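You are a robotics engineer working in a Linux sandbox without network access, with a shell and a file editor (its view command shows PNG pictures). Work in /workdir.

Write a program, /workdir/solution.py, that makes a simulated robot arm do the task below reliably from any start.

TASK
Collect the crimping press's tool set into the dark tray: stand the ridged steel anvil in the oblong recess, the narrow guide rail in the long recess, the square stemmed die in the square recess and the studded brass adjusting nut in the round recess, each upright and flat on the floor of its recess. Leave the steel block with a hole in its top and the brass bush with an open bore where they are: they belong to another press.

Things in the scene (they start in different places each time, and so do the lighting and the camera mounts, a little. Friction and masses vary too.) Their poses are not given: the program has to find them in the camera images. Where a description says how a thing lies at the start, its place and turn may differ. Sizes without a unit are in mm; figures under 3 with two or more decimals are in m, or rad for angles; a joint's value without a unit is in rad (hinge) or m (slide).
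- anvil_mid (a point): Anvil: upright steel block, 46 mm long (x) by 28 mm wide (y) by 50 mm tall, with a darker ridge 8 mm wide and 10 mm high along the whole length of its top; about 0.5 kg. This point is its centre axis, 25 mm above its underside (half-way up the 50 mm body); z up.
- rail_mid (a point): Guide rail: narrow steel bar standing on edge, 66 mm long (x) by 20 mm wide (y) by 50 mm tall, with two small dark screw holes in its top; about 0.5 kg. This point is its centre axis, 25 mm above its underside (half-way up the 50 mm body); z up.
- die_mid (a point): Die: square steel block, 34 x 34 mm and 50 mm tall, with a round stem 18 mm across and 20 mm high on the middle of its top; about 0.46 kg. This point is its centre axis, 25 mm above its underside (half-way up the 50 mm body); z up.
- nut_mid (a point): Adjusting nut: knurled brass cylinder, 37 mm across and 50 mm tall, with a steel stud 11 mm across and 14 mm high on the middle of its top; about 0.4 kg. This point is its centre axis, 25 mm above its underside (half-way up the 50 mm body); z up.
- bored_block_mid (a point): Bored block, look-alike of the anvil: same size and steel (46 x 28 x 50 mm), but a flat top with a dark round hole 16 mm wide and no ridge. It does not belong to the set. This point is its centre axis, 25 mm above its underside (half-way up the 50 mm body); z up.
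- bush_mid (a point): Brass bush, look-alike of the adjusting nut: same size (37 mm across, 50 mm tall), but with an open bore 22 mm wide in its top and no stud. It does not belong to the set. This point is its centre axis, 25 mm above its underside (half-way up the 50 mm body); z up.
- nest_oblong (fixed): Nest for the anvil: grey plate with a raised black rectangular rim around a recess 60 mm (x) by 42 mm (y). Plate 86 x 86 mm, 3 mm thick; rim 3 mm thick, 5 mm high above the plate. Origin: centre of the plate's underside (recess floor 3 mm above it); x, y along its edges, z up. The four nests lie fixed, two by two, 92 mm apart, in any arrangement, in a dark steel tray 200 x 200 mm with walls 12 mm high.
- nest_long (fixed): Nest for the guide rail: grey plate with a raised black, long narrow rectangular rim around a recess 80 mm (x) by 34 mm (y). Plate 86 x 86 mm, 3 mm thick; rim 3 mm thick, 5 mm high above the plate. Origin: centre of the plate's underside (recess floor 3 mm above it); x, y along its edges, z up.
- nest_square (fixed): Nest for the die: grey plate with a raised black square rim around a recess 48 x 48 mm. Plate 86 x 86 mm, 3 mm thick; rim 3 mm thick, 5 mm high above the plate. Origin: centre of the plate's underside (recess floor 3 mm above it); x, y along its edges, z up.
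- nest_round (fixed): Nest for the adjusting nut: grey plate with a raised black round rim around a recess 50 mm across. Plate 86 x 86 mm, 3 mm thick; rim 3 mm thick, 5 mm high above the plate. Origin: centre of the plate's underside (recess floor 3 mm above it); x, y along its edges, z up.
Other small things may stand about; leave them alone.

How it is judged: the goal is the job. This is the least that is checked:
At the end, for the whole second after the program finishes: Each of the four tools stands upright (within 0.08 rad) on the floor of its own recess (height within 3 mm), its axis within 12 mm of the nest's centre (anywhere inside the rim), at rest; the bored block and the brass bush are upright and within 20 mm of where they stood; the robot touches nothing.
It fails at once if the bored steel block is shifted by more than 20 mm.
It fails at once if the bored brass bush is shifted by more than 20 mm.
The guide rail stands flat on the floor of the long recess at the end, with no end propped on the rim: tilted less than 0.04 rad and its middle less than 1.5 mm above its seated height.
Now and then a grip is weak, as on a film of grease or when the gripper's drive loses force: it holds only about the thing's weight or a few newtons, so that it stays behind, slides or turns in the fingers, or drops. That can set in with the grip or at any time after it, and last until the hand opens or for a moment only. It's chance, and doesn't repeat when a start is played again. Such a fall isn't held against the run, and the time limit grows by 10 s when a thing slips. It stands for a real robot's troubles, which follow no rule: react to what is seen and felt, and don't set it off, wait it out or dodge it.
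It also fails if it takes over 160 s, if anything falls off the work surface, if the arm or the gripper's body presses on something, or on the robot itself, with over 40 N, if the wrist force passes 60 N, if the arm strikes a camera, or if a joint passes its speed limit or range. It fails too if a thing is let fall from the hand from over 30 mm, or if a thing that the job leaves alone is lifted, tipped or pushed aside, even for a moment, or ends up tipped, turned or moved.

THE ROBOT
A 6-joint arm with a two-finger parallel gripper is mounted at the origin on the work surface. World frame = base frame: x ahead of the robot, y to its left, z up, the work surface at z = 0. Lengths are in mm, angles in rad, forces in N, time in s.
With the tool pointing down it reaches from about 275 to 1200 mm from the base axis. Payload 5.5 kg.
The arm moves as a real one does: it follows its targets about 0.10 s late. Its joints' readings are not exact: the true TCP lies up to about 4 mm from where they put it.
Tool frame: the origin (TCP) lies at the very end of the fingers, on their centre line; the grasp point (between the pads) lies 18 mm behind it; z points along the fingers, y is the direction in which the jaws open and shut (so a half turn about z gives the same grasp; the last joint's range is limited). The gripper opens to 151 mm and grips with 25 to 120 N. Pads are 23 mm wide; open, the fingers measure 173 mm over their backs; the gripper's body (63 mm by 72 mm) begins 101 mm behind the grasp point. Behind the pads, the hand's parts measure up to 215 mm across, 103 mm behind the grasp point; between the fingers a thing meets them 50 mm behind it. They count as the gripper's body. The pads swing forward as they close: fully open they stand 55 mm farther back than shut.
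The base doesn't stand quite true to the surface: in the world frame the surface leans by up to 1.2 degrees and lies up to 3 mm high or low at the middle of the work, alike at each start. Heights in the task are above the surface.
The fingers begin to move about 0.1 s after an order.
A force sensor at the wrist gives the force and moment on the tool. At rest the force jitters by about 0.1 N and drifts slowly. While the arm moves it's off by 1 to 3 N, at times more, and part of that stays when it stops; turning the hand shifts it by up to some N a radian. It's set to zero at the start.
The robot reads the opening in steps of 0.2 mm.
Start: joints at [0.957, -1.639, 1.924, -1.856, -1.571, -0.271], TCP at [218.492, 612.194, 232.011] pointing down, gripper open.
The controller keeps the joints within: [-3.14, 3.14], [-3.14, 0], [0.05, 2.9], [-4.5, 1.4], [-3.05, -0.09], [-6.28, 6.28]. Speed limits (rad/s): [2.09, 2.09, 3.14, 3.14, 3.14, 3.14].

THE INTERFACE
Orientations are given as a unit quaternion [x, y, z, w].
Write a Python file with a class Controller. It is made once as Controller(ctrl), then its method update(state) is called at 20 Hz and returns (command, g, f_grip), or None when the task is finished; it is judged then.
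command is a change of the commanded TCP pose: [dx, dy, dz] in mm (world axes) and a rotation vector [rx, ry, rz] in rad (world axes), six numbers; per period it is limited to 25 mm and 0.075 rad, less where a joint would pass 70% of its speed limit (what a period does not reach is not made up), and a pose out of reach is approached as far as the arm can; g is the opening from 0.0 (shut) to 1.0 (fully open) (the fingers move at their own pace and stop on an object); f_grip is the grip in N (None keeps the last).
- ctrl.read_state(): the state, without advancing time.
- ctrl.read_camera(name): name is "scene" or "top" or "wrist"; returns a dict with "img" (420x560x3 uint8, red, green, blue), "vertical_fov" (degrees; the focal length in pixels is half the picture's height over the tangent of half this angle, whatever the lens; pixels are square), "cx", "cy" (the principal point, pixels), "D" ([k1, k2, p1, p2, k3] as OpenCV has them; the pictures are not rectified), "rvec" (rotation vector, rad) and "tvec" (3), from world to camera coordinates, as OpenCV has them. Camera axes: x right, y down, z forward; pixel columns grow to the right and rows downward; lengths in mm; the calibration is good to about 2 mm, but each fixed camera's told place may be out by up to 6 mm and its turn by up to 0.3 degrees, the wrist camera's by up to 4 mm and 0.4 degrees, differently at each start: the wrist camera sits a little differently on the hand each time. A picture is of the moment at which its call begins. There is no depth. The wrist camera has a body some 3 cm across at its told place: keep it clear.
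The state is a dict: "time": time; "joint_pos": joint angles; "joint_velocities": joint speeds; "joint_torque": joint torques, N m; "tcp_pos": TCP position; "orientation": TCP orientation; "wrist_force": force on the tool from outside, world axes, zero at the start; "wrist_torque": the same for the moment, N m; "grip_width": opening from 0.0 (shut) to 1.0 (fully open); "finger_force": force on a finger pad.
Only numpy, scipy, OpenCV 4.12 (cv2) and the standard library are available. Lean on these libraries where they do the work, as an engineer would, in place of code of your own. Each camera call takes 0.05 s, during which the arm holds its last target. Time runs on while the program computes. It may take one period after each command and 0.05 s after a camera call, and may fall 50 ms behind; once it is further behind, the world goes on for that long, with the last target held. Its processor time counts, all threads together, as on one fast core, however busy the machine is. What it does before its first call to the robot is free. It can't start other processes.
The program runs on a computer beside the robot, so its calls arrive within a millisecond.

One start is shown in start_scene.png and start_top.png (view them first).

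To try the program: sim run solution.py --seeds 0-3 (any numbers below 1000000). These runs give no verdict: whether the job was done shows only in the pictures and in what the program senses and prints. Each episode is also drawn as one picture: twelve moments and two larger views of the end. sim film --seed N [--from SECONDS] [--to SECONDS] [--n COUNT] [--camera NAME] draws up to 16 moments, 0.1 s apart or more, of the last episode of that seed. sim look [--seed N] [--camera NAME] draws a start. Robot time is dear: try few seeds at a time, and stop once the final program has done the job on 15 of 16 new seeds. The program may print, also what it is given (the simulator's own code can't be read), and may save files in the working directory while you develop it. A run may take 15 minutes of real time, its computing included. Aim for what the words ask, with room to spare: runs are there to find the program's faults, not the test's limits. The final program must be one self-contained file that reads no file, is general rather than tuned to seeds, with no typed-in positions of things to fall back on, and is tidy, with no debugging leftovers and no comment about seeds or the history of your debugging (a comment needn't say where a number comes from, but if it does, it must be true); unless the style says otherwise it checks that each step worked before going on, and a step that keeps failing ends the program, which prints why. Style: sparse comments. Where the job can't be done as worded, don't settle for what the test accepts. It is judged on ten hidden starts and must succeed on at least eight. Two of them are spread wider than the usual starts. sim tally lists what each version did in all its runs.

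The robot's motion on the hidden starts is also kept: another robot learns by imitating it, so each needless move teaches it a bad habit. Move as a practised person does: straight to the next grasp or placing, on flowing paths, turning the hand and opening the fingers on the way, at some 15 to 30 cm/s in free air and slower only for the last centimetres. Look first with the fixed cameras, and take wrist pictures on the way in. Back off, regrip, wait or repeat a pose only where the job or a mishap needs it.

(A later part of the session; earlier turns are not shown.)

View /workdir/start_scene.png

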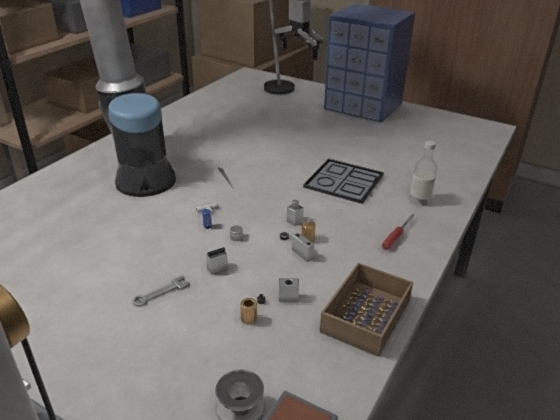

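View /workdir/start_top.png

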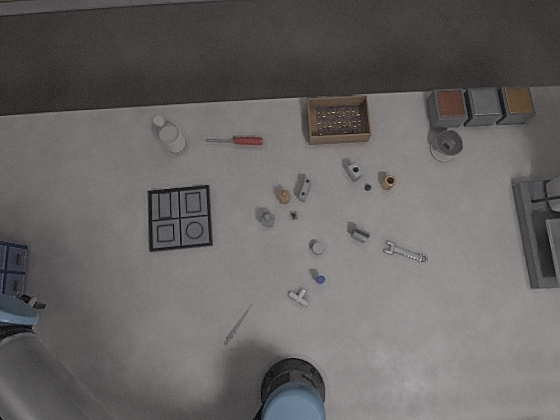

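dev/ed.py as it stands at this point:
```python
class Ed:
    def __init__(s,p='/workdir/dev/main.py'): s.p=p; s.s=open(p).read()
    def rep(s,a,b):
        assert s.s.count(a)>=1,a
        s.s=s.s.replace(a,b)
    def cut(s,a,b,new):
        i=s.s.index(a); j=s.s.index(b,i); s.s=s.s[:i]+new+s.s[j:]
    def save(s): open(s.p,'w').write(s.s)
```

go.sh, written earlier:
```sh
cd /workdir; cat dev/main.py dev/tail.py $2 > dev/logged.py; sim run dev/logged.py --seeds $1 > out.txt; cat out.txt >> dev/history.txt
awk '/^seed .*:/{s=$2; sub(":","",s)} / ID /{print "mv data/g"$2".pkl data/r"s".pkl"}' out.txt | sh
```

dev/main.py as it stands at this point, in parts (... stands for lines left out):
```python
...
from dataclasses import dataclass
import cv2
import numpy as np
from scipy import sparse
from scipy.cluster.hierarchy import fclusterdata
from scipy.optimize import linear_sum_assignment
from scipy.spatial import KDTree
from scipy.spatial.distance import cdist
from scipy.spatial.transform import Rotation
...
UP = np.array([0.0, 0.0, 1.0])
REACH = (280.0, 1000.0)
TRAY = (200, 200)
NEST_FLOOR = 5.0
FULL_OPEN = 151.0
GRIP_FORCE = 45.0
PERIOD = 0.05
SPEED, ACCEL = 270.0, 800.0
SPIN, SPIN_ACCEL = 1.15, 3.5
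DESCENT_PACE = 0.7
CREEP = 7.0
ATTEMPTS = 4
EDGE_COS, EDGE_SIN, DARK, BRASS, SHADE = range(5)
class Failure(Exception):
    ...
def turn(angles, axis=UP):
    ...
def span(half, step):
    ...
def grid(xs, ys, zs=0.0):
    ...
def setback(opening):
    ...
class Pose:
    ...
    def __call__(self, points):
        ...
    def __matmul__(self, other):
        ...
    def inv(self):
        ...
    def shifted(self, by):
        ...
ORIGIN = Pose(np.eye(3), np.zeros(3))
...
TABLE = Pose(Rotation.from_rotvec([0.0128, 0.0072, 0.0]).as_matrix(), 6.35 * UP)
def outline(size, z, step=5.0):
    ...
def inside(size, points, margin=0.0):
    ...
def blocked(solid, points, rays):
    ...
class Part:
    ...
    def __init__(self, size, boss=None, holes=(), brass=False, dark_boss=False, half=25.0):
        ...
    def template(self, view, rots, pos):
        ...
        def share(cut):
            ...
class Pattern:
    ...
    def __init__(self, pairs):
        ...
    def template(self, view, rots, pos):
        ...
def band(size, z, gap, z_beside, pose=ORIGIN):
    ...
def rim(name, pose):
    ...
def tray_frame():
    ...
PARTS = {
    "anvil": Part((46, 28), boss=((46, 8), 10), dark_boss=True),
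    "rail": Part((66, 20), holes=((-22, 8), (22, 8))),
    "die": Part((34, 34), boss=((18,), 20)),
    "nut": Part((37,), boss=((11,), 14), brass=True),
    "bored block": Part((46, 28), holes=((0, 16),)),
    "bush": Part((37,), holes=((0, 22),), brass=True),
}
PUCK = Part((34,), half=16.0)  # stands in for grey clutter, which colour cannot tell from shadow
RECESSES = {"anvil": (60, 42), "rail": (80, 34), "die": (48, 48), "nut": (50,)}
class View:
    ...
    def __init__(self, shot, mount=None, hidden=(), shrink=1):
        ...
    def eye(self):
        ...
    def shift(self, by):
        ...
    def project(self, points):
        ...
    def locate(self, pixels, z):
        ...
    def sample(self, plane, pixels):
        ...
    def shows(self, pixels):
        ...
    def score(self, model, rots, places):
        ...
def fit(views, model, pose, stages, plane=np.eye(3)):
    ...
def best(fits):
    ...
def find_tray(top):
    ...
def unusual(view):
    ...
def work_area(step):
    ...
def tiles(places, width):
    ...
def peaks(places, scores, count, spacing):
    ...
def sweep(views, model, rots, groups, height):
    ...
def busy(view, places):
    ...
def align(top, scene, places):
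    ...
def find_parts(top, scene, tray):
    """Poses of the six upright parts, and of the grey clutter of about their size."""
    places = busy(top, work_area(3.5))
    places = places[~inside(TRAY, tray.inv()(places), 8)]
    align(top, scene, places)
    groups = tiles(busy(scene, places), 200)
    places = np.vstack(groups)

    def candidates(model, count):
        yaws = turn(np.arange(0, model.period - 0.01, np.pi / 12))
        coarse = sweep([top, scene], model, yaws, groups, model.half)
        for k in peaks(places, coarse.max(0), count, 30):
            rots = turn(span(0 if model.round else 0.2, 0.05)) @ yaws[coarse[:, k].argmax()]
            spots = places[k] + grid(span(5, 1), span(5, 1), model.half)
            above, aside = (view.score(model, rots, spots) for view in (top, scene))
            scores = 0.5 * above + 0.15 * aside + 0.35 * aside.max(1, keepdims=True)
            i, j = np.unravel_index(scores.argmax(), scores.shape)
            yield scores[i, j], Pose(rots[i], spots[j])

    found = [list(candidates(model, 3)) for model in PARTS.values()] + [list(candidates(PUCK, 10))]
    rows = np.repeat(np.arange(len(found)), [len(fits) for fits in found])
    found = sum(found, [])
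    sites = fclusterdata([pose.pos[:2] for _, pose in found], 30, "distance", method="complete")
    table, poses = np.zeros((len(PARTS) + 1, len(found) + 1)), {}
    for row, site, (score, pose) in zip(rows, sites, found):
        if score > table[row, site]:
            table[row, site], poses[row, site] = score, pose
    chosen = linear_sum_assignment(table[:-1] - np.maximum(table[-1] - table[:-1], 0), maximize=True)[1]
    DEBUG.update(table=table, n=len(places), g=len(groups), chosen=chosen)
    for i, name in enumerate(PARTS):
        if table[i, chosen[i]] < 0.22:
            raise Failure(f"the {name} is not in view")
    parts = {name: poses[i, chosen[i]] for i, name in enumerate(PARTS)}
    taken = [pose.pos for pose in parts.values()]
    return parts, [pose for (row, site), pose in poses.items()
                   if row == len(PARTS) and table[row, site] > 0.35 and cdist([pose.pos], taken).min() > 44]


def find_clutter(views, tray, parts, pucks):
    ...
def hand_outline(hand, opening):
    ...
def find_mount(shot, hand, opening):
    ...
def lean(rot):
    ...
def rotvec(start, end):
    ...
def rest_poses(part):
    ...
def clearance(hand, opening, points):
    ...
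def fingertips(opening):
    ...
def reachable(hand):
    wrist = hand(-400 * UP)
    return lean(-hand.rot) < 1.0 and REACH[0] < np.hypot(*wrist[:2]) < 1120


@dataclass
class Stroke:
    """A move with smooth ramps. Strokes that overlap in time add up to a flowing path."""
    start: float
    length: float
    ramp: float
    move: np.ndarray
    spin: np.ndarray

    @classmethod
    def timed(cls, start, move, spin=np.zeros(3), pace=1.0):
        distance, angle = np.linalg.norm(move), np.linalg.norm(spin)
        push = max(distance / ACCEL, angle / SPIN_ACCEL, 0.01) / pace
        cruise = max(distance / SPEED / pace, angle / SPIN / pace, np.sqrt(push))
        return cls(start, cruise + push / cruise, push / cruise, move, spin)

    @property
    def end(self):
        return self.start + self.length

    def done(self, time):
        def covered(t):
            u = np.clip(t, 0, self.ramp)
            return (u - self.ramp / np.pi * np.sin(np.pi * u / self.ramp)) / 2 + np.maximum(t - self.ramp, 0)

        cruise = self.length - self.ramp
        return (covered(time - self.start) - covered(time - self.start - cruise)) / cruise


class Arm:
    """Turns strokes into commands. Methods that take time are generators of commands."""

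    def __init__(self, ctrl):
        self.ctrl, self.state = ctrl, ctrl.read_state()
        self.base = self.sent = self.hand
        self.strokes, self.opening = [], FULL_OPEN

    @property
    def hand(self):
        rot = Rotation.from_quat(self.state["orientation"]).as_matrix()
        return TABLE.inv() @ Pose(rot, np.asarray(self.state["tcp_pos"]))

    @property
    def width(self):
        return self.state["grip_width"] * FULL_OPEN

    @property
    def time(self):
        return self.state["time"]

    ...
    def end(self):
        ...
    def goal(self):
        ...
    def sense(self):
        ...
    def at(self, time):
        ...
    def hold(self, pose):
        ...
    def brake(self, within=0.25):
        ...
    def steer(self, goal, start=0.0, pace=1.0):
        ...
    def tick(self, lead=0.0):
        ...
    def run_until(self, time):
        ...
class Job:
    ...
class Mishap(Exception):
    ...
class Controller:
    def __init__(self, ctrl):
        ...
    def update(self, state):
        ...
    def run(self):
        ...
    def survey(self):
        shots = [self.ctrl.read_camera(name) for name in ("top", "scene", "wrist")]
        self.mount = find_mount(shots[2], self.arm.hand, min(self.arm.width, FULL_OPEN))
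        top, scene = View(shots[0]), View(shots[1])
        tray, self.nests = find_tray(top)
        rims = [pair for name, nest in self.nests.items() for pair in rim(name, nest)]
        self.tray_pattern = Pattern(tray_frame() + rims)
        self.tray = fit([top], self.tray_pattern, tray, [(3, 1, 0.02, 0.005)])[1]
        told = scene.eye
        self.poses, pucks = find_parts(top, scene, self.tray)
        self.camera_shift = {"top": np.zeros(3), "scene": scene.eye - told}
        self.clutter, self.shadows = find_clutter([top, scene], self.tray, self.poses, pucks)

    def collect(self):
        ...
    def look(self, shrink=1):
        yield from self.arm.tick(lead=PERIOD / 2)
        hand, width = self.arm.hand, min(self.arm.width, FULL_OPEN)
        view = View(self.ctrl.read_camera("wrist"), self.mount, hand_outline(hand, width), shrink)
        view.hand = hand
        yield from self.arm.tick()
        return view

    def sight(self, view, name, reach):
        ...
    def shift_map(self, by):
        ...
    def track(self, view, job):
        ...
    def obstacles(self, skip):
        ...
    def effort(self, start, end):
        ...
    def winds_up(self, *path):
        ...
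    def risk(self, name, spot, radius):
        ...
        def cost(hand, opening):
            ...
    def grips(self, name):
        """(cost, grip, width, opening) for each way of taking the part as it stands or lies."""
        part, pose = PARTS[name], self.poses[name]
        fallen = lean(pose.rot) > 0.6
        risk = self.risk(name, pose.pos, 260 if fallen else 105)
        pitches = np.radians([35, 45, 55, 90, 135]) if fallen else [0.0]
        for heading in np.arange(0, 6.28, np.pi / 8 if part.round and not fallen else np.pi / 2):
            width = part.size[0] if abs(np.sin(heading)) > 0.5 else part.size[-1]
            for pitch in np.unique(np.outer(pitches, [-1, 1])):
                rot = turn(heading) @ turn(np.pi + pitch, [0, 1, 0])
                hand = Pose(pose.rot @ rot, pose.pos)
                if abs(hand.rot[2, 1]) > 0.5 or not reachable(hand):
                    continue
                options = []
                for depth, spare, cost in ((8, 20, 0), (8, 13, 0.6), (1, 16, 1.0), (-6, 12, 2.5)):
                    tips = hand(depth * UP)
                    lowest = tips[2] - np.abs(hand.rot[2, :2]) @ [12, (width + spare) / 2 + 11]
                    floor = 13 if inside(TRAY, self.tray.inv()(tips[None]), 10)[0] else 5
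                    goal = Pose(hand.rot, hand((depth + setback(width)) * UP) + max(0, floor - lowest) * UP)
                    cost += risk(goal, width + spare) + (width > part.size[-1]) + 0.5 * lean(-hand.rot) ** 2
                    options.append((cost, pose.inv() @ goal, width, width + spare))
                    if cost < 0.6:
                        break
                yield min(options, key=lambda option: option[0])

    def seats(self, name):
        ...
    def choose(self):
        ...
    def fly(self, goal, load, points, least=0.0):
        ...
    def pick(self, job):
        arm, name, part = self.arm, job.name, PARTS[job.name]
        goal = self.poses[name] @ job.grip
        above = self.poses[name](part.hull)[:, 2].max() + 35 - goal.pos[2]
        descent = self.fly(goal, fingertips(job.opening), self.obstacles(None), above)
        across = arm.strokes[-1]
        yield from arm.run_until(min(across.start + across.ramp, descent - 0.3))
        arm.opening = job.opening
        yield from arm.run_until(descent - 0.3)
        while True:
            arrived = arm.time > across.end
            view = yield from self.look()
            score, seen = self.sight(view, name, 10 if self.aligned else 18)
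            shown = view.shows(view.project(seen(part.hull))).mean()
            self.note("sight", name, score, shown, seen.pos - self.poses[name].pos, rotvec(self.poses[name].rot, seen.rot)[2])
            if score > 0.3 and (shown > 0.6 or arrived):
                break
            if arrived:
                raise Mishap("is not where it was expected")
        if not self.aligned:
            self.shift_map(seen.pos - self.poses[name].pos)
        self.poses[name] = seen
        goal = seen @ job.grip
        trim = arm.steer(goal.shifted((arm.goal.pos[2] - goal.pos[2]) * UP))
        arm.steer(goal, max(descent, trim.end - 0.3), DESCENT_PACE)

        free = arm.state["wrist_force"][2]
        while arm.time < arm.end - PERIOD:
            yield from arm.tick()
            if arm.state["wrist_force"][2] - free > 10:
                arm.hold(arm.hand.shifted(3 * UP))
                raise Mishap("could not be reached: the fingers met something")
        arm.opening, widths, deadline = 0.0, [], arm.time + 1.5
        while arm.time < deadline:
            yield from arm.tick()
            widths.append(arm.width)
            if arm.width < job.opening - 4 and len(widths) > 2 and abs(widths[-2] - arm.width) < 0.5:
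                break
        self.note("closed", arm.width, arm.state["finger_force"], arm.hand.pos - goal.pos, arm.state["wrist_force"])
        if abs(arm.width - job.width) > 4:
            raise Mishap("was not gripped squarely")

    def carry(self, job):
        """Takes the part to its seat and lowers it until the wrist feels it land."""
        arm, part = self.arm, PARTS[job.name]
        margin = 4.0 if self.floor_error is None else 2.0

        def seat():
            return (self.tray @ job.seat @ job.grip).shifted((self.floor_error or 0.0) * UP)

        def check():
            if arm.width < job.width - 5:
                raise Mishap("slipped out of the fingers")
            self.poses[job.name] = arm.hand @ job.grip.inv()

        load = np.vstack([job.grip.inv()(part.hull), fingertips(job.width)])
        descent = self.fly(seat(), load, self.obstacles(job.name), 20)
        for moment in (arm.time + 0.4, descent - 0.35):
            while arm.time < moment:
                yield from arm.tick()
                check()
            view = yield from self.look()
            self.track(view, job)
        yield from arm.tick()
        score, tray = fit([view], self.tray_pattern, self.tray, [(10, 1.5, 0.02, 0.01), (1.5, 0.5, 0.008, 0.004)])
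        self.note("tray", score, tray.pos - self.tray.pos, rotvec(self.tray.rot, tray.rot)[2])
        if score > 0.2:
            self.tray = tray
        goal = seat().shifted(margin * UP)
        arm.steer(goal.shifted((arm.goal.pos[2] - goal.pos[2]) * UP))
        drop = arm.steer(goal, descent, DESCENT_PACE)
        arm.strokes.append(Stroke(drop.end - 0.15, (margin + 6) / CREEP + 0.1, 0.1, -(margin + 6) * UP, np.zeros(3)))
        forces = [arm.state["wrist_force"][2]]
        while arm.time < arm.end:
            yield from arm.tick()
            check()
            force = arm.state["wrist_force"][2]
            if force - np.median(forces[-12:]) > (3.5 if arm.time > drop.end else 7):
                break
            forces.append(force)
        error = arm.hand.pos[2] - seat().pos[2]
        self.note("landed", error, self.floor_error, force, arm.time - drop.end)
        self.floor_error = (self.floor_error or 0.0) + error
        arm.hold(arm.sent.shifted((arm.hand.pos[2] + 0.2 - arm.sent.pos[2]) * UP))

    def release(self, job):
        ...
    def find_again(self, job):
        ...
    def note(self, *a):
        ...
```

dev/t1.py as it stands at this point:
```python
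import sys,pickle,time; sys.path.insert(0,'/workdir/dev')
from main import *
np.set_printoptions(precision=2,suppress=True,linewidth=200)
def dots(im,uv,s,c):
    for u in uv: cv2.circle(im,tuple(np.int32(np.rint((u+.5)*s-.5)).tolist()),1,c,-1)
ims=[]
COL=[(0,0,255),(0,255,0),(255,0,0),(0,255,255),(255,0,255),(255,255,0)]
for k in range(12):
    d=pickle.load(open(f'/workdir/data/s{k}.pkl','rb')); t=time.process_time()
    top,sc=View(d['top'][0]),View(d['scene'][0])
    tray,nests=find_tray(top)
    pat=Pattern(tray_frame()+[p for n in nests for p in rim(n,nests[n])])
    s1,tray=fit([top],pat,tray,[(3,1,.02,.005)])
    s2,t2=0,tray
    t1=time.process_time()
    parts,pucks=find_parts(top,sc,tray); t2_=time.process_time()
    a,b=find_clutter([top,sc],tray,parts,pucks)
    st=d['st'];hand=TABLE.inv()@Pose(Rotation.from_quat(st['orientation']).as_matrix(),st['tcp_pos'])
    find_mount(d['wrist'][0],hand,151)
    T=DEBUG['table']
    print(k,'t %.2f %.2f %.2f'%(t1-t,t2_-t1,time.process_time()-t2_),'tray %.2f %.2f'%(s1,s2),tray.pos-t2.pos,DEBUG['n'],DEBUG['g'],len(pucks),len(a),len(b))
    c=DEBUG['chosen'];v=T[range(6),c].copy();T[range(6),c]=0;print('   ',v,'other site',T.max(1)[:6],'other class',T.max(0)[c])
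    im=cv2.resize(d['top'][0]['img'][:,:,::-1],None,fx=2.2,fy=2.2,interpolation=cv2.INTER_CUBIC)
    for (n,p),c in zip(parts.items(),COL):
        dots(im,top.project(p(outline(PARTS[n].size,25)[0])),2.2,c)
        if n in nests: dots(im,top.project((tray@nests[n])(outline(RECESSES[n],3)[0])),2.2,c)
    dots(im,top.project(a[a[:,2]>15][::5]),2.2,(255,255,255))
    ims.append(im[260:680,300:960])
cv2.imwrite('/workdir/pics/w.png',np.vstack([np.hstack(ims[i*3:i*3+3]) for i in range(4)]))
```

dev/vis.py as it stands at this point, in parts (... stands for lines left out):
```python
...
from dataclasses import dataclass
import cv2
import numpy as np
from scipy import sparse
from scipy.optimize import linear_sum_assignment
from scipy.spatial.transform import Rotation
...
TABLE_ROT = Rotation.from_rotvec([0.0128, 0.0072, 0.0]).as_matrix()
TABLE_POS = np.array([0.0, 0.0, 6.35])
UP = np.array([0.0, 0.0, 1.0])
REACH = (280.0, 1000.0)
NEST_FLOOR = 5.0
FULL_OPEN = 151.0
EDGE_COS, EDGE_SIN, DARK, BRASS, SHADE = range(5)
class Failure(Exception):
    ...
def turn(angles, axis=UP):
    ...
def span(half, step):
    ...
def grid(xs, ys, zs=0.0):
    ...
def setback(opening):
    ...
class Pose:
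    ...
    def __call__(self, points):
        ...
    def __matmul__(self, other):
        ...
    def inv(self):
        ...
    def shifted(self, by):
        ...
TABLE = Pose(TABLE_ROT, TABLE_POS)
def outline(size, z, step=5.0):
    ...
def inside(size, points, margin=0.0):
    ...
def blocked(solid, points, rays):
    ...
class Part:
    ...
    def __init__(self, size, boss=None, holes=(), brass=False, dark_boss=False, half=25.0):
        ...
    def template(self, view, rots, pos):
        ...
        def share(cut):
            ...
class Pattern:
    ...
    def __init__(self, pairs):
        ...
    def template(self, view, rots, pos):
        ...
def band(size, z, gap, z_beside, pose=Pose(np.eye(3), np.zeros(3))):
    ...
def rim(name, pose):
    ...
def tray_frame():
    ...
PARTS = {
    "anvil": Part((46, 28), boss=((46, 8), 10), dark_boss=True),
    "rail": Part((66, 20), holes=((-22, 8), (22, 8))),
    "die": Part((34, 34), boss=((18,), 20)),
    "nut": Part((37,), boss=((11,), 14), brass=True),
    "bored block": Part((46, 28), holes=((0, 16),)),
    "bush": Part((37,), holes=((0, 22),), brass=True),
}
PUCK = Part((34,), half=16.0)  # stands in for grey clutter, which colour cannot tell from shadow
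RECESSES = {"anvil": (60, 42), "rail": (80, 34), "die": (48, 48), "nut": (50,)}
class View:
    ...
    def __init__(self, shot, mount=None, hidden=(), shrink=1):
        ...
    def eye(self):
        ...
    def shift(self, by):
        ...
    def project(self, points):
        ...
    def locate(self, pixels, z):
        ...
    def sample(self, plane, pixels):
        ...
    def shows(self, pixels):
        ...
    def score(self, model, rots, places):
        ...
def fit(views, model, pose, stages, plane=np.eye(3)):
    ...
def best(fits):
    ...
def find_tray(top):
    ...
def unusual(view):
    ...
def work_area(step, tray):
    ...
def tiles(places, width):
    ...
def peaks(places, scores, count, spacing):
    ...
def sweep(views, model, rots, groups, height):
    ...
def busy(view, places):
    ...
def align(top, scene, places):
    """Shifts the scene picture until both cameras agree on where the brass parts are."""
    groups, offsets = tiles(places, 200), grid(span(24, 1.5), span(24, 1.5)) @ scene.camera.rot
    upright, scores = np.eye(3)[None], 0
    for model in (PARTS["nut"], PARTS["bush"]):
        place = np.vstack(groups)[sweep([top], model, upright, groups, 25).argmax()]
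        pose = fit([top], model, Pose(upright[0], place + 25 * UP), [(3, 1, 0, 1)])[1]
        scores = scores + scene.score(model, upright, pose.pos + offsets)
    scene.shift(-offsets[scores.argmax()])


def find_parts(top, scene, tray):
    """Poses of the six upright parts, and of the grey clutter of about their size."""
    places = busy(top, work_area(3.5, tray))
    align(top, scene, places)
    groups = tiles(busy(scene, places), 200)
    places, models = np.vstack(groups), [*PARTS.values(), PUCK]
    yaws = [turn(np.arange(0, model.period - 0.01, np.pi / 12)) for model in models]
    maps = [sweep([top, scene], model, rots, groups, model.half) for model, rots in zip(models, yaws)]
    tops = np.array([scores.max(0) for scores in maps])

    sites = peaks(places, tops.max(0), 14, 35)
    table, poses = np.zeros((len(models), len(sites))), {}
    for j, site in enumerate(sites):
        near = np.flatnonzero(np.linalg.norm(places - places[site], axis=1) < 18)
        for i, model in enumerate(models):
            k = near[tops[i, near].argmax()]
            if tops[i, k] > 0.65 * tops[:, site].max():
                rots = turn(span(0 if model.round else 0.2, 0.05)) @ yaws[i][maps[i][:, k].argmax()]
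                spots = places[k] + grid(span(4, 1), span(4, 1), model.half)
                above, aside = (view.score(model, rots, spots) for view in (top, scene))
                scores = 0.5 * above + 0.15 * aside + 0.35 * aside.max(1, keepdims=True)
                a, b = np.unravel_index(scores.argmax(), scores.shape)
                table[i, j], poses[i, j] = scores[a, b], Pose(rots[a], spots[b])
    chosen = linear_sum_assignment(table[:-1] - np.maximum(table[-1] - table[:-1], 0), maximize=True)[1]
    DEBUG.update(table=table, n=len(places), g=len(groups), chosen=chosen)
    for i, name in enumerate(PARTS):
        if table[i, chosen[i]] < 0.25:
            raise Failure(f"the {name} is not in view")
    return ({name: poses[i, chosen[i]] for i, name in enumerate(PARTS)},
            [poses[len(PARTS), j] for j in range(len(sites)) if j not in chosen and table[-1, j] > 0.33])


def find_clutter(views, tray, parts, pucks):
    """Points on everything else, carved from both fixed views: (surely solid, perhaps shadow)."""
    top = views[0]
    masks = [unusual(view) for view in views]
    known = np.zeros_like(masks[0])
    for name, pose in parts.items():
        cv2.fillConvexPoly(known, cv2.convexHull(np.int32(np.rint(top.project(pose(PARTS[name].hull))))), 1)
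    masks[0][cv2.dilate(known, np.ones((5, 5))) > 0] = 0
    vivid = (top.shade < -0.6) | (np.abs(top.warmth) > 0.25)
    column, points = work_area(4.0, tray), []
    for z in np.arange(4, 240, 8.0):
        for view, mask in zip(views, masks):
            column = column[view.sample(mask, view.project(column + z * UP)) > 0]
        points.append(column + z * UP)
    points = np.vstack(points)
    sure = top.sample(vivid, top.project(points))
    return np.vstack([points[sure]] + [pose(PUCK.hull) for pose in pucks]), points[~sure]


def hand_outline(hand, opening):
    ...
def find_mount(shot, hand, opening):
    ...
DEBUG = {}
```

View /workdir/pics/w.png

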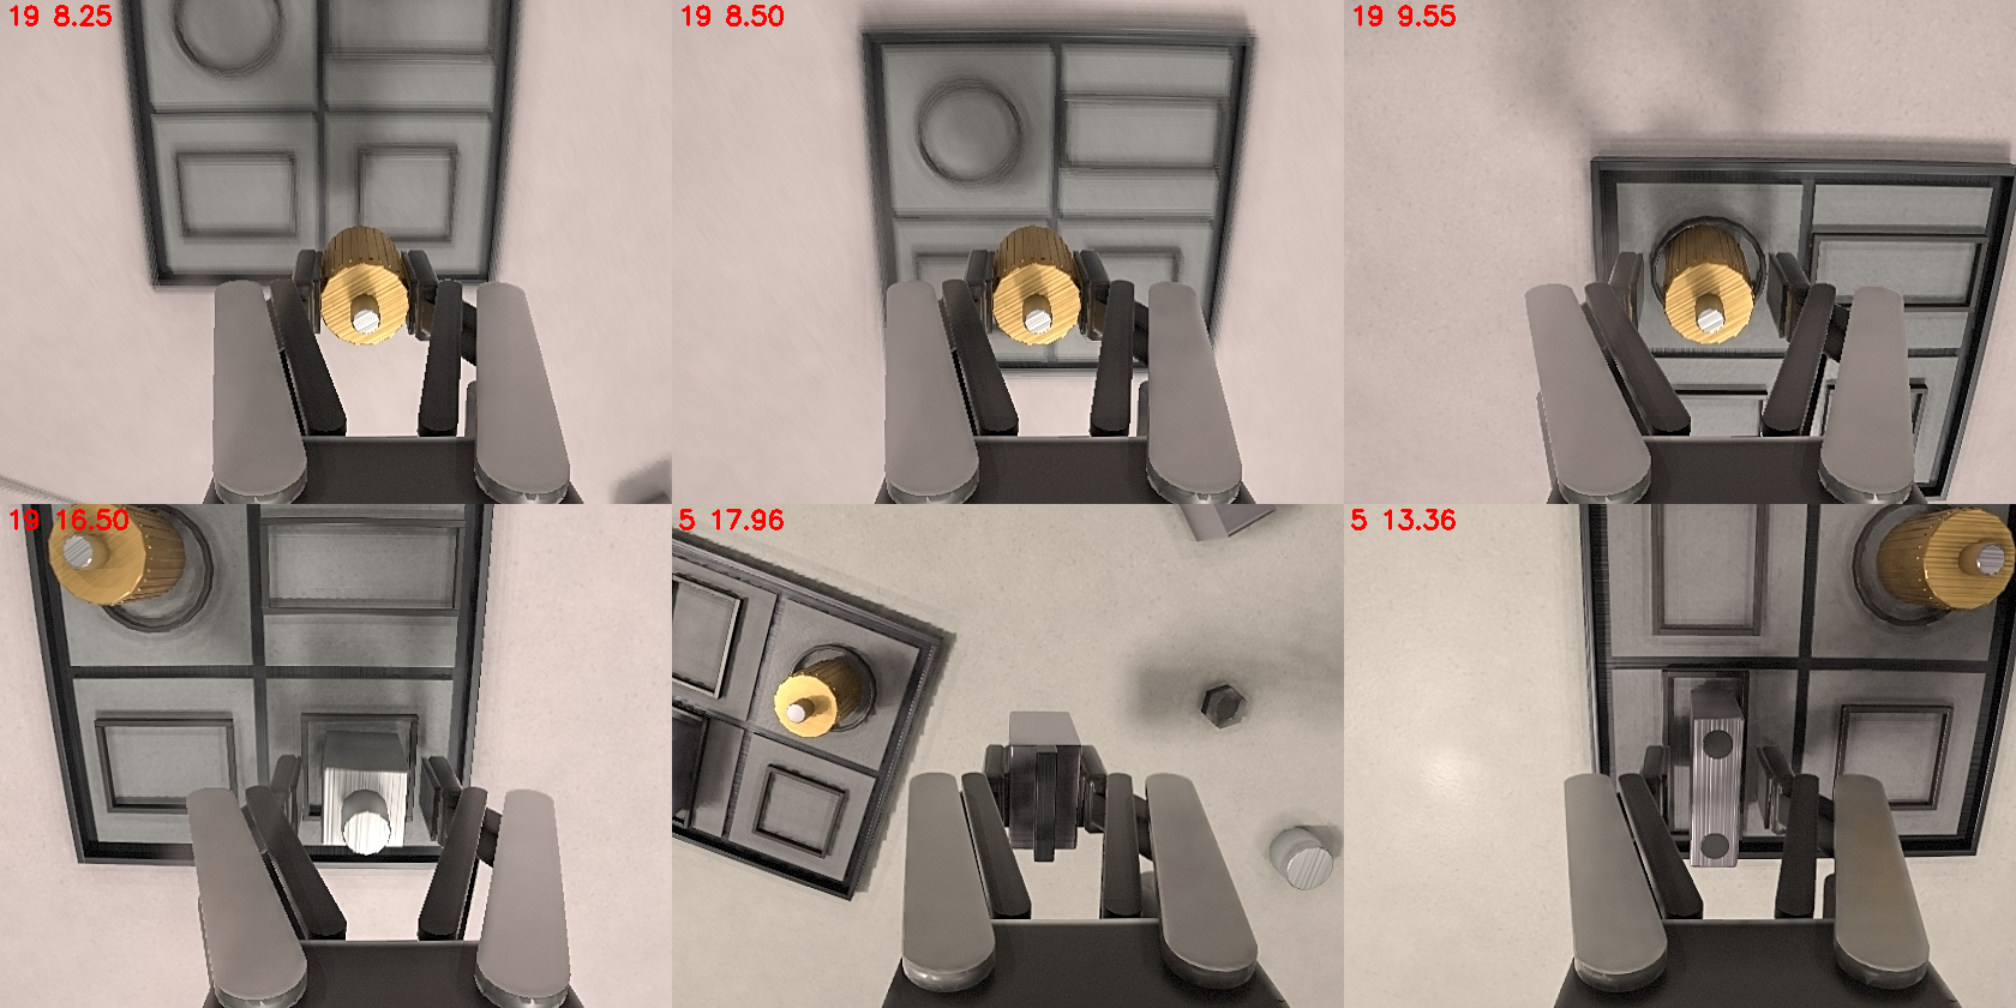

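```bash
cd /workdir; PYTHONPATH=dev python3 - <<'E'
from ed import Ed
e=Ed()
e.rep("        view.hand = hand\n","        view.hand, view.smear = hand, smear\n")
e.rep("        view = View(self.ctrl.read_camera(\"wrist\")","""        early, late = (self.arm.at(self.arm.time - lag) for lag in (0.15, 0.05))
        smear = 0.15 * (np.hypot(*(late.pos - early.pos)[:2]) + 80 * np.linalg.norm(rotvec(early.rot, late.rot)))
        view = View(self.ctrl.read_camera("wrist")""")
e.rep("            self.tray = tray\n","""            # Pictures taken on the move are blurred, and count for less.
            gain = self.tray_variance / (self.tray_variance + 0.5 + view.smear ** 2)
            self.tray = Pose(turn(gain, rotvec(self.tray.rot, tray.rot)) @ self.tray.rot,
                             self.tray.pos + gain * (tray.pos - self.tray.pos))
            self.tray_variance = (1 - gain) * self.tray_variance + 0.7
""")
e.rep('self.note("tray", score, shown,','self.note("tray", score, shown, view.smear,')
e.rep("        self.floor_error = 0.0\n","        self.floor_error = 0.0\n        self.tray_variance = 16.0\n")
e.rep("forces, due, width = [], arm.time, arm.width","pictures = [arm.time, *np.arange(slow - 0.5, arm.time + 0.2, -0.55)[::-1], np.inf]\n        forces, width, firm = [], arm.width, not arm.weak")
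e.rep("if not due <= arm.time < slow - 0.2:","if not pictures[0] <= arm.time < slow - 0.2:")
e.cut("            due = np.clip","            if not job.match","            pictures.pop(0)\n")
e.rep("elif descent - 0.2 < arm.time < slow - 0.25:","elif len(pictures) <= 2:")
e.rep("pace=0.3)","pace=0.6)")
e.rep("if arm.width < width - (0.3 if arm.time < slow - 0.1 else 6):","loose = arm.width < width - 0.3 or (firm and arm.weak)\n            if (loose and arm.time < slow - 0.1) or arm.width < width - 6:")
e.rep("    @property\n    def time(self)",'''    @property
    def weak(self):
        return self.state["finger_force"] < LIGHT_GRIP / 2

    @property
    def time(self)''')
e.rep('''            raise Mishap("was not gripped squarely")
''','''            raise Mishap("was not gripped squarely")
        if arm.weak:
            print(f"{arm.time:.1f} s: the grip on the {job.name} has no force; gripping again.")
            arm.opening = job.opening
            yield from arm.run_until(arm.time + 0.35)
            yield from self.close()
''')
e.cut("            barely_held =","                job.seat, job.nested",'''            moved = (arm.hand @ job.grip.inv()).pos - origin.pos
            if np.hypot(*moved[:2]) < 40 and moved[2] < 4 and job.name not in self.disturbed:
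                raise Mishap("stayed behind")
            if np.hypot(*moved[:2]) < 40 and (arm.weak or np.linalg.norm(job.grip.pos - job.first_grip.pos) > 24):
''')
e.rep("+ (width > part.size[-1]) +","+ 2 * (width > part.size[-1]) +")
e.cut("    share = cv2.blur(np.float32(unusual(view)), (9, 9))","\n\ndef align",'''    pixels = view.project(places + 22 * UP)
    share = cv2.blur(np.float32(unusual(view)), (9, 9))
    detail = cv2.blur(np.abs(view.shade - cv2.blur(view.shade, (5, 5))), (15, 15))
    return places[(view.sample(share, pixels) > 0.5) & (view.sample(detail, pixels) > 0.009)]
''')
e.save()
e=Ed('dev/t1.py'); e.rep("    T=DEBUG['table']","    print('detail',[min(float(v.sample(cv2.blur(np.abs(v.shade - cv2.blur(v.shade, (5, 5))), (15, 15)),v.project(p.pos))) for p in parts.values()) for v in (top,sc)])\n    T=DEBUG['table']"); e.save()
E
OPENBLAS_NUM_THREADS=1 python3 dev/t1.py | grep -v array
```

```text
detail [0.048536643385887146, 0.05061287805438042]
0 t 0.42 3.25 0.17 tray 0.50 0.00 [0. 0. 0.] 6528 18 2 4455 67725
    [0.53 0.64 0.51 0.63 0.83 0.63] other site [0.34 0.31 0.46 0.37 0.47 0.58] other class [0.47 0.34 0.36 0.58 0.46 0.45]
detail [0.05923609808087349, 0.04374368488788605]
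1 t 0.35 3.35 0.21 tray 0.46 0.00 [0. 0. 0.] 6880 20 1 10737 67862
    [0.64 0.55 0.59 0.65 0.79 0.91] other site [0.42 0.36 0.39 0.46 0.67 0.67] other class [0.67 0.28 0.38 0.67 0.42 0.46]
detail [0.04610605165362358, 0.03148036077618599]
2 t 0.12 1.66 0.17 tray 0.43 0.00 [0. 0. 0.] 6864 20 1 10560 70920
    [0.61 0.73 0.44 0.57 0.82 0.8 ] other site [0.38 0.4  0.3  0.36 0.59 0.69] other class [0.59 0.24 0.32 0.69 0.38 0.36]
detail [0.06147724762558937, 0.011056198738515377]
3 t 0.12 1.37 0.13 tray 0.49 0.00 [0. 0. 0.] 6876 18 2 6488 69194
    [0.62 0.77 0.42 0.57 0.77 0.8 ] other site [0.32 0.38 0.3  0.36 0.55 0.65] other class [0.55 0.31 0.41 0.65 0.35 0.36]
detail [0.0521879680454731, 0.020700251683592796]
4 t 0.10 0.76 0.13 tray 0.51 0.00 [0. 0. 0.] 6035 17 3 8614 73107
    [0.73 0.76 0.49 0.54 0.85 0.74] other site [0.42 0.33 0.3  0.4  0.67 0.59] other class [0.67 0.35 0.45 0.59 0.42 0.49]
detail [0.04730229079723358, 0.057036127895116806]
5 t 0.09 1.15 0.15 tray 0.51 0.00 [0. 0. 0.] 7199 22 4 8706 70267
    [0.69 0.71 0.62 0.54 0.81 0.84] other site [0.39 0.32 0.36 0.33 0.69 0.55] other class [0.69 0.   0.52 0.55 0.39 0.33]
detail [0.04831705987453461, 0.01971781626343727]
6 t 0.10 0.77 0.13 tray 0.45 0.00 [0. 0. 0.] 5572 16 3 9056 65841
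    [0.63 0.58 0.5  0.55 0.77 0.76] other site [0.37 0.36 0.37 0.39 0.55 0.61] other class [0.51 0.33 0.37 0.61 0.37 0.55]
detail [0.06145573779940605, 0.019291361793875694]
7 t 0.10 1.56 0.14 tray 0.50 0.00 [0. 0. 0.] 6864 20 2 6218 65893
    [0.6  0.66 0.41 0.47 0.77 0.69] other site [0.34 0.46 0.31 0.25 0.6  0.58] other class [0.6  0.37 0.42 0.58 0.32 0.25]
detail [0.055806417018175125, 0.019679291173815727]
8 t 0.10 0.86 0.14 tray 0.56 0.00 [0. 0. 0.] 6212 21 2 8856 66420
    [0.61 0.71 0.47 0.52 0.76 0.79] other site [0.39 0.42 0.32 0.36 0.55 0.52] other class [0.55 0.33 0.46 0.52 0.39 0.49]
detail [0.060524679720401764, 0.07808247953653336]
9 t 0.10 0.82 0.17 tray 0.53 0.00 [0. 0. 0.] 6050 17 4 5933 56660
    [0.58 0.59 0.6  0.62 0.86 0.68] other site [0.45 0.32 0.41 0.36 0.52 0.64] other class [0.52 0.37 0.47 0.64 0.45 0.45]
detail [0.03721419721841812, 0.03149877488613129]
10 t 0.13 0.83 0.14 tray 0.39 0.00 [0. 0. 0.] 6565 18 2 6876 61729
    [0.59 0.71 0.53 0.52 0.76 0.84] other site [0.34 0.48 0.42 0.48 0.47 0.48] other class [0.47 0.37 0.38 0.48 0.42 0.48]
detail [0.05832572281360626, 0.016474749892950058]
11 t 0.10 2.43 0.13 tray 0.51 0.00 [0. 0. 0.] 6327 18 1 8235 69942
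    [0.63 0.6  0.51 0.53 0.73 0.77] other site [0.36 0.34 0.41 0.37 0.54 0.65] other class [0.54 0.36 0.29 0.65 0.41 0.5 ]
```

```bash
cd /workdir; PYTHONPATH=dev python3 - <<'E'
from ed import Ed
e=Ed()
e.rep("> 0.5) & (view.sample(detail, pixels) > 0.009)","> 0.4) & (view.sample(detail, pixels) > 0.02)")
e.rep("tiles(busy(scene, places), 200)","tiles(places, 200)")
e.cut("    return parts, [pose for","\n\ndef find_clutter",'''    spare = [key for key in sorted(poses, key=lambda key: -table[key]) if cdist([poses[key].pos], taken).min() > 44]
    runners_up = {name: [poses[key].pos for key in spare if key[0] == i] for i, name in enumerate(PARTS)}
    return parts, runners_up, [poses[key] for key in spare if key[0] == len(PARTS) and table[key] > 0.35]
''')
e.rep("Poses of the six upright parts, and of the grey clutter of about their size.","Poses of the six upright parts, their next likeliest places, and poses of grey clutter.")
e.rep("self.poses, pucks = find","self.poses, self.runners_up, pucks = find")
e.rep("        for place in [spot, origin.pos] + around + [spot]:","""        if np.linalg.norm(spot[:2] - origin.pos[:2]) > 80:
            around.insert(0, origin.pos)
        for place in [spot] + self.runners_up[name] + around + [spot]:""")
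e.rep("        self.poses[name], goal = seen, seen @ job.grip\n","        self.poses[name], self.runners_up[name], goal = seen, [], seen @ job.grip\n")
e.save()
e=Ed('dev/t1.py'); e.rep("parts,pucks=","parts,_,pucks="); e.save()
E
sh dev/go.sh 20-29; grep -vE " (tray|closed|held) |ID|drawn" out.txt | sed 's/np.float64//g;s/array//g;s/(forces.*limit)//'
```

```text
seed 20: ran (29.64 s, 1.39 s of it while the program computed)
  peaks : {'wrist_N': 12.13, 'joint_speed': 0.49}
  printed:
    1.74 plan rail 3.24 20 40 [ 0.    0.   -8.63] 53.46
    4.79 sight rail 0.71 0.81 27.72 [1.29 2.57 0.  ] -0.04
    7.64 landed 0.01 0.00 7.36 0.23
    8.09 seated 0.75 [-1.34 -1.29  0.  ] [0.   0.   0.02]
    8.24 plan die 1.44 34 54 [ 0.    0.   -9.84] 46.17
    9.29 sight die 0.56 1.00 35.09 [2.75 0.   0.  ] 0.00
    10.7 s: the die is not sitting right in the fingers.
    11.09 track 1.00 0.10 0.57 35.00 0.00
    12.84 landed -6.67 0.00 2.79 1.20
    12.99 miss [-0.07 -0.03 -6.76] [-0.  0. -0.]
    13.44 seated 0.63 [0.57 0.66 0.  ] [0.   0.   0.02]
    13.59 plan die 0.49 34 54 [ 0.    0.   -9.84] 49.83
    13.74 sight die 0.61 1.00 25.06 [0. 0. 0.] 0.02
    17.04 landed -0.01 0.00 10.18 0.26
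    17.49 seated 0.67 [ 1.32 -0.11  0.  ] [0. 0. 0.]
    17.59 plan nut 1.76 37 57 [  0.     0.   -10.19] 39.41
    18.84 sight nut 0.65 0.94 36.14 [-1.38  2.75  0.  ] 0.00
    22.19 landed 0.47 0.00 0.53 0.19
    22.64 seated 0.76 [-0.39  1.24  0.  ] [0. 0. 0.]
    22.69 plan anvil 2.29 28 48 [ 0.    0.   -9.25] 38.01
    23.94 sight anvil 0.66 0.92 35.47 [-1.88  0.38  0.  ] -0.02
    27.44 landed -0.12 0.23 4.32 0.25
    27.89 seated 0.69 [-0.97  1.18  0.  ] [0.   0.   0.02]
    All four tools are seated.
seed 21: ran (25.6 s, 1.8 s of it while the program computed)
  peaks : {'wrist_N': 11.57, 'joint_speed': 0.51}
  printed:
    2.15 plan nut 3.20 37 57 [  0.    -0.   -10.19] 43.26
    4.65 sight nut 0.75 0.89 90.50 [-2.57 -7.71  0.  ] 0.00
    8.05 landed -0.02 0.00 9.82 0.27
    8.50 seated 0.74 [ 1.09 -1.47  0.  ] [0.   0.   0.01]
    8.65 plan anvil 1.86 28 48 [ 0.    0.   -9.25] 19.04
    9.45 sight anvil 0.65 0.91 22.53 [1.   0.25 0.  ] 0.00
    12.35 landed 0.12 -0.01 6.82 0.24
    12.80 seated 0.72 [-0.41 -0.53  0.  ] [ 0.  0. -0.]
    12.90 plan rail 1.32 20 40 [ 0.    0.   -8.63] 37.70
    13.55 sight rail 0.71 0.74 39.85 [-2.25  1.38  0.  ] -0.05
    16.85 landed -0.03 0.05 2.96 0.23
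    17.30 seated 0.72 [-0.95  0.31  0.  ] [ 0.  0. -0.]
    17.35 plan die 2.35 34 54 [ 0.    0.   -9.84] 43.48
    19.00 sight die 0.56 0.85 35.06 [0. 0. 0.] -0.08
    23.35 landed -0.02 0.03 7.75 0.26
    23.80 seated 0.71 [-0.02 -0.54  0.  ] [0.   0.   0.05]
    All four tools are seated.
seed 22: ran (28.38 s, 1.38 s of it while the program computed)
  peaks : {'wrist_N': 11.7, 'joint_speed': 0.43}
  printed:
    1.73 plan nut 3.46 37 57 [  0.     0.   -10.19] 15.90
    5.13 sight nut 0.72 0.94 20.21 [ 4.52 -0.79  0.  ] 0.00
    8.93 landed -0.07 0.00 9.50 0.27
    9.38 seated 0.77 [ 1.9  -2.12  0.  ] [0. 0. 0.]
    9.53 plan anvil 2.14 28 48 [ 0.    0.   -9.25] 31.21
    10.68 sight anvil 0.60 0.98 35.50 [-1.88  2.    0.  ] -0.02
    14.03 landed 0.17 -0.03 7.33 0.23
    14.48 seated 0.75 [-0.57  0.85  0.  ] [0. 0. 0.]
    14.58 plan die 2.27 34 54 [ 0.    0.   -9.84] 69.00
    16.08 sight die 0.60 0.93 35.18 [-3.25  3.38  0.  ] -0.02
    19.98 landed 0.10 0.05 10.79 0.23
    20.43 seated 0.61 [-0.16  0.67  0.  ] [ 0.    0.   -0.01]
    20.48 plan rail 2.49 20 40 [ 0.    0.   -8.63] 34.28
    22.43 sight rail 0.76 0.94 25.86 [-1.38  1.38  0.  ] -0.02
    26.23 landed -0.21 0.10 6.17 0.27
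    26.68 seated 0.75 [-1.47  1.67 -0.  ] [ 0.    0.   -0.01]
    All four tools are seated.
seed 23: ran (23.9 s, 1.45 s of it while the program computed)
  peaks : {'wrist_N': 10.86, 'joint_speed': 0.37}
  printed:
    1.80 plan nut 3.05 37 57 [  0.     0.   -10.19] 38.22
    4.55 sight nut 0.67 0.92 38.52 [6.43 1.29 0.  ] 0.00
    7.00 landed 0.13 0.00 8.80 0.24
    7.45 seated 0.73 [ 1.35 -0.64 -0.  ] [ 0.    0.   -0.01]
    7.60 plan rail 1.78 20 40 [ 0.    0.   -8.63] 50.24
    8.20 sight rail 0.73 0.99 44.43 [-1.38  1.38  0.  ] 0.02
    11.35 landed -0.04 0.07 6.50 0.24
    11.80 seated 0.74 [-1.69  2.73 -0.  ] [ 0.    0.   -0.01]
    11.90 plan anvil 4.49 46 66 [  0.     0.   -11.41] 14.82
    13.55 sight anvil 0.67 1.00 35.17 [0.83 1.21 0.  ] -0.03
    17.20 landed 0.09 0.05 5.49 0.23
    17.65 seated 0.74 [ 0.54 -1.57 -0.  ] [0.   0.   0.01]
    17.70 plan die 5.16 34 46 [0.   0.   4.16] 9.63
    18.50 sight die 0.61 1.00 35.12 [-2.12  3.62  0.  ] 0.00
    21.75 landed -0.01 0.09 5.03 0.24
    22.15 seated 0.74 [ 1.63 -0.47  0.  ] [0.   0.   0.02]
    All four tools are seated.
seed 24: ran (29.63 s, 1.63 s of it while the program computed)
  peaks : {'wrist_N': 9.77, 'joint_speed': 0.36}
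  printed:
    1.93 plan die 2.64 34 54 [ 0.    0.   -9.84] 69.00
    4.38 sight die 0.58 0.90 61.05 [ 6.43 -7.71  0.  ] -0.03
    7.28 landed 0.01 0.00 7.53 0.25
    7.73 seated 0.68 [-2.57 -1.09  0.  ] [0.   0.   0.02]
    7.88 plan nut 2.53 37 57 [  0.     0.   -10.19] 27.23
    10.48 sight nut 0.70 0.94 34.40 [-2.   -1.38  0.  ] 0.00
    14.53 landed 0.27 0.00 6.27 0.22
    14.98 seated 0.72 [-0.21  0.18  0.  ] [0.   0.   0.01]
    15.08 plan anvil 2.22 28 48 [ 0.    0.   -9.25] 11.77
    16.63 sight anvil 0.65 0.90 14.78 [ 3.62 -0.25  0.  ] -0.02
    20.08 landed -0.29 0.14 5.14 0.26
    20.53 seated 0.68 [-0.3 -0.3  0. ] [ 0.    0.   -0.01]
    20.58 plan rail 3.41 20 40 [ 0.    0.   -8.63] 69.00
    22.98 sight rail 0.60 1.00 38.15 [-0.71 -4.46  0.  ] 0.02
    27.48 landed 0.21 -0.01 11.78 0.21
    27.93 seated 0.74 [-2.34 -0.11  0.  ] [0.   0.   0.02]
    All four tools are seated.
seed 25: ran (27.12 s, 1.02 s of it while the program computed)
  peaks : {'wrist_N': 13.46, 'joint_speed': 0.51}
  printed:
    1.37 plan die 3.14 34 54 [ 0.    0.   -9.84] 29.14
    4.17 sight die 0.58 0.88 35.15 [ 6.96 -1.04  0.  ] -0.04
    7.02 landed -0.01 0.00 8.45 0.24
    7.47 seated 0.68 [-2.39  0.85  0.  ] [0.   0.   0.02]
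    7.62 plan nut 2.09 37 57 [  0.     0.   -10.19] 29.17
    9.02 sight nut 0.68 0.84 35.98 [ 0.   -4.12  0.  ] 0.00
    12.87 landed 0.16 -0.00 7.78 0.24
    13.32 seated 0.76 [ 0.34 -0.12 -0.  ] [ 0.  0. -0.]
    13.42 plan anvil 2.48 28 48 [ 0.    0.   -9.25] 55.47
    14.87 sight anvil 0.68 0.91 35.44 [ 0.75 -4.75  0.  ] 0.02
    18.42 landed -0.07 0.07 10.82 0.28
    18.87 seated 0.67 [0.78 1.   0.  ] [0.   0.   0.01]
    18.92 plan rail 4.78 66 86 [  0.     0.   -15.19] 38.34
    21.17 sight rail 0.72 0.75 31.88 [ 1.38 -4.75  0.  ] 0.00
    24.92 landed 0.33 0.04 6.14 0.20
    25.37 seated 0.77 [-0.73 -1.83  0.  ] [ 0.  0. -0.]
    All four tools are seated.
seed 26: ran (29.18 s, 1.53 s of it while the program computed)
  peaks : {'wrist_N': 12.48, 'joint_speed': 0.38}
  printed:
    1.88 plan anvil 2.96 28 48 [ 0.    0.   -9.25] 69.00
    3.58 sight anvil 0.62 0.99 99.77 [9. 0. 0.] -0.08
    6.98 landed -0.19 0.00 6.80 0.25
    7.43 seated 0.72 [ 1.38 -1.91  0.  ] [0.   0.   0.04]
    7.58 plan die 2.05 34 54 [ 0.    0.   -9.84] 46.32
    8.93 sight die 0.49 1.00 35.03 [ 0.71 -1.71  0.  ] -0.03
    12.48 landed 0.12 -0.09 8.11 0.23
    12.93 seated 0.74 [-0.76  0.45  0.  ] [0.   0.   0.02]
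    13.03 plan nut 1.94 37 57 [  0.     0.   -10.19] 38.32
    14.58 sight nut 0.52 0.83 35.94 [ 1.38 -5.5   0.  ] 0.00
    19.08 landed -0.10 -0.03 7.95 0.25
    19.53 seated 0.78 [ 1.8  -0.97  0.  ] [0. 0. 0.]
    19.58 plan rail 3.35 20 40 [ 0.    0.   -8.63] 69.00
    22.73 sight rail 0.63 1.00 15.16 [ 1.38 -5.5   0.  ] 0.02
    27.03 landed 0.05 -0.08 10.36 0.25
    27.48 seated 0.80 [-0.69 -0.12 -0.  ] [0. 0. 0.]
    All four tools are seated.
seed 27: ran (26.57 s, 1.57 s of it while the program computed)
  peaks : {'wrist_N': 8.89, 'joint_speed': 0.35}
  printed:
    1.92 plan rail 3.54 20 40 [ 0.    0.   -8.63] 21.67
    4.17 sight rail 0.60 0.77 95.40 [-3.07  3.32  0.  ] -0.02
    7.32 landed 0.14 0.00 7.68 0.21
    7.77 seated 0.76 [0.04 0.22 0.  ] [0.   0.   0.01]
    7.92 plan die 2.12 34 54 [ 0.    0.   -9.84] 21.60
    9.62 sight die 0.61 1.00 35.08 [ 0. -2.  0.] 0.02
    13.87 landed 0.28 0.07 3.95 0.22
    14.32 seated 0.69 [ 0.56 -1.43  0.  ] [ 0.  0. -0.]
    14.42 plan nut 2.31 37 57 [  0.     0.   -10.19] 19.25
    15.87 sight nut 0.74 1.00 35.93 [ 0.88 -1.12  0.  ] 0.00
    19.62 landed -0.06 0.21 6.60 0.25
    20.07 seated 0.76 [0.45 0.39 0.  ] [0. 0. 0.]
    20.12 plan anvil 2.10 28 48 [ 0.    0.   -9.25] 69.00
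    21.32 sight anvil 0.57 1.00 35.28 [ 2.   -4.12  0.  ] -0.03
    24.37 landed 0.11 0.18 5.08 0.22
    24.82 seated 0.77 [-0.11  0.5   0.  ] [0. 0. 0.]
    All four tools are seated.
seed 28: ran (32.27 s, 3.42 s of it while the program computed)
  peaks : {'wrist_N': 9.74, 'joint_speed': 0.42}
  printed:
    3.69 plan nut 4.23 37 57 [  0.     0.   -10.19] 16.50
    7.67 sight nut 0.57 0.91 17.38 [ 1.   -6.18  0.  ] 0.00
    11.72 landed 0.33 0.00 7.40 0.22
    12.17 seated 0.70 [-1.89 -0.11  0.  ] [0.   0.   0.01]
    12.32 plan anvil 3.77 46 66 [  0.     0.   -11.41] 20.74
    13.87 sight anvil 0.74 0.93 18.15 [ 5.75 -0.38  0.  ] -0.03
    17.52 landed -0.23 0.17 7.44 0.27
    17.97 seated 0.66 [ 0.35 -1.2   0.  ] [ 0.    0.   -0.01]
    18.07 plan die 4.43 34 50 [ 0.    0.   -2.84] 10.20
    19.92 sight die 0.46 0.87 35.14 [1.92 1.54 0.  ] -0.04
    23.62 landed 0.02 0.05 7.33 0.24
    24.02 seated 0.58 [-0.58  0.4   0.  ] [0.   0.   0.02]
    24.07 plan rail 7.62 20 32 [0.   0.   5.37] 8.00
    26.17 sight rail 0.72 0.85 47.73 [1.92 0.67 0.  ] 0.00
    30.22 landed 0.07 0.06 6.95 0.23
    30.62 seated 0.75 [-0.71  0.97  0.  ] [0. 0. 0.]
    All four tools are seated.
seed 29: ran (32.92 s, 1.67 s of it while the program computed)
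  peaks : {'wrist_N': 11.86, 'joint_speed': 0.43}
  printed:
    2.02 plan nut 3.40 37 57 [  0.     0.   -10.19] 24.79
    5.47 sight nut 0.49 0.82 28.76 [ 5.14 -5.14  0.  ] 0.00
    9.42 landed -0.18 0.00 9.07 0.26
    9.87 seated 0.77 [ 1.78 -1.46  0.  ] [0. 0. 0.]
    10.02 plan die 2.34 34 54 [ 0.    0.   -9.84] 40.45
    11.52 sight die 0.48 1.00 35.12 [-2.25  2.    0.  ] 0.03
    13.7 s: the die is not sitting right in the fingers.
    14.07 track 1.00 0.49 0.59 6.75 0.00
    14.22 track 1.00 0.48 0.59 6.75 0.00
    14.2 s: the die is not sitting right in the fingers.
    14.57 track 1.00 0.58 0.58 6.75 0.00
    14.72 track 1.00 0.60 0.60 4.75 0.00
    15.37 track 1.00 0.49 0.49 5.75 0.00
    16.62 landed -3.24 -0.09 9.07 0.92
    16.77 track 1.00 0.62 0.63 4.75 0.00
    16.77 miss [ 1.14 -0.38 -3.43] [ 0. -0. -0.]
    17.22 seated 0.61 [ 1.53 -0.11  0.  ] [0. 0. 0.]
    17.32 plan rail 2.37 20 40 [ 0.    0.   -8.63] 61.32
    19.12 sight rail 0.45 1.00 48.28 [-2.92 -0.83  0.  ] -0.04
    23.57 landed 0.15 -0.09 9.39 0.24
    24.02 seated 0.74 [-1.12  0.88  0.  ] [0.   0.   0.01]
    24.07 plan anvil 3.14 28 48 [ 0.    0.   -9.25] 54.47
    26.67 sight anvil 0.59 0.95 23.49 [-1.88 -1.12  0.  ] 0.03
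    30.72 landed 0.06 -0.01 9.15 0.25
    31.17 seated 0.70 [0.91 0.33 0.  ] [0. 0. 0.]
    All four tools are seated.
10 run
```

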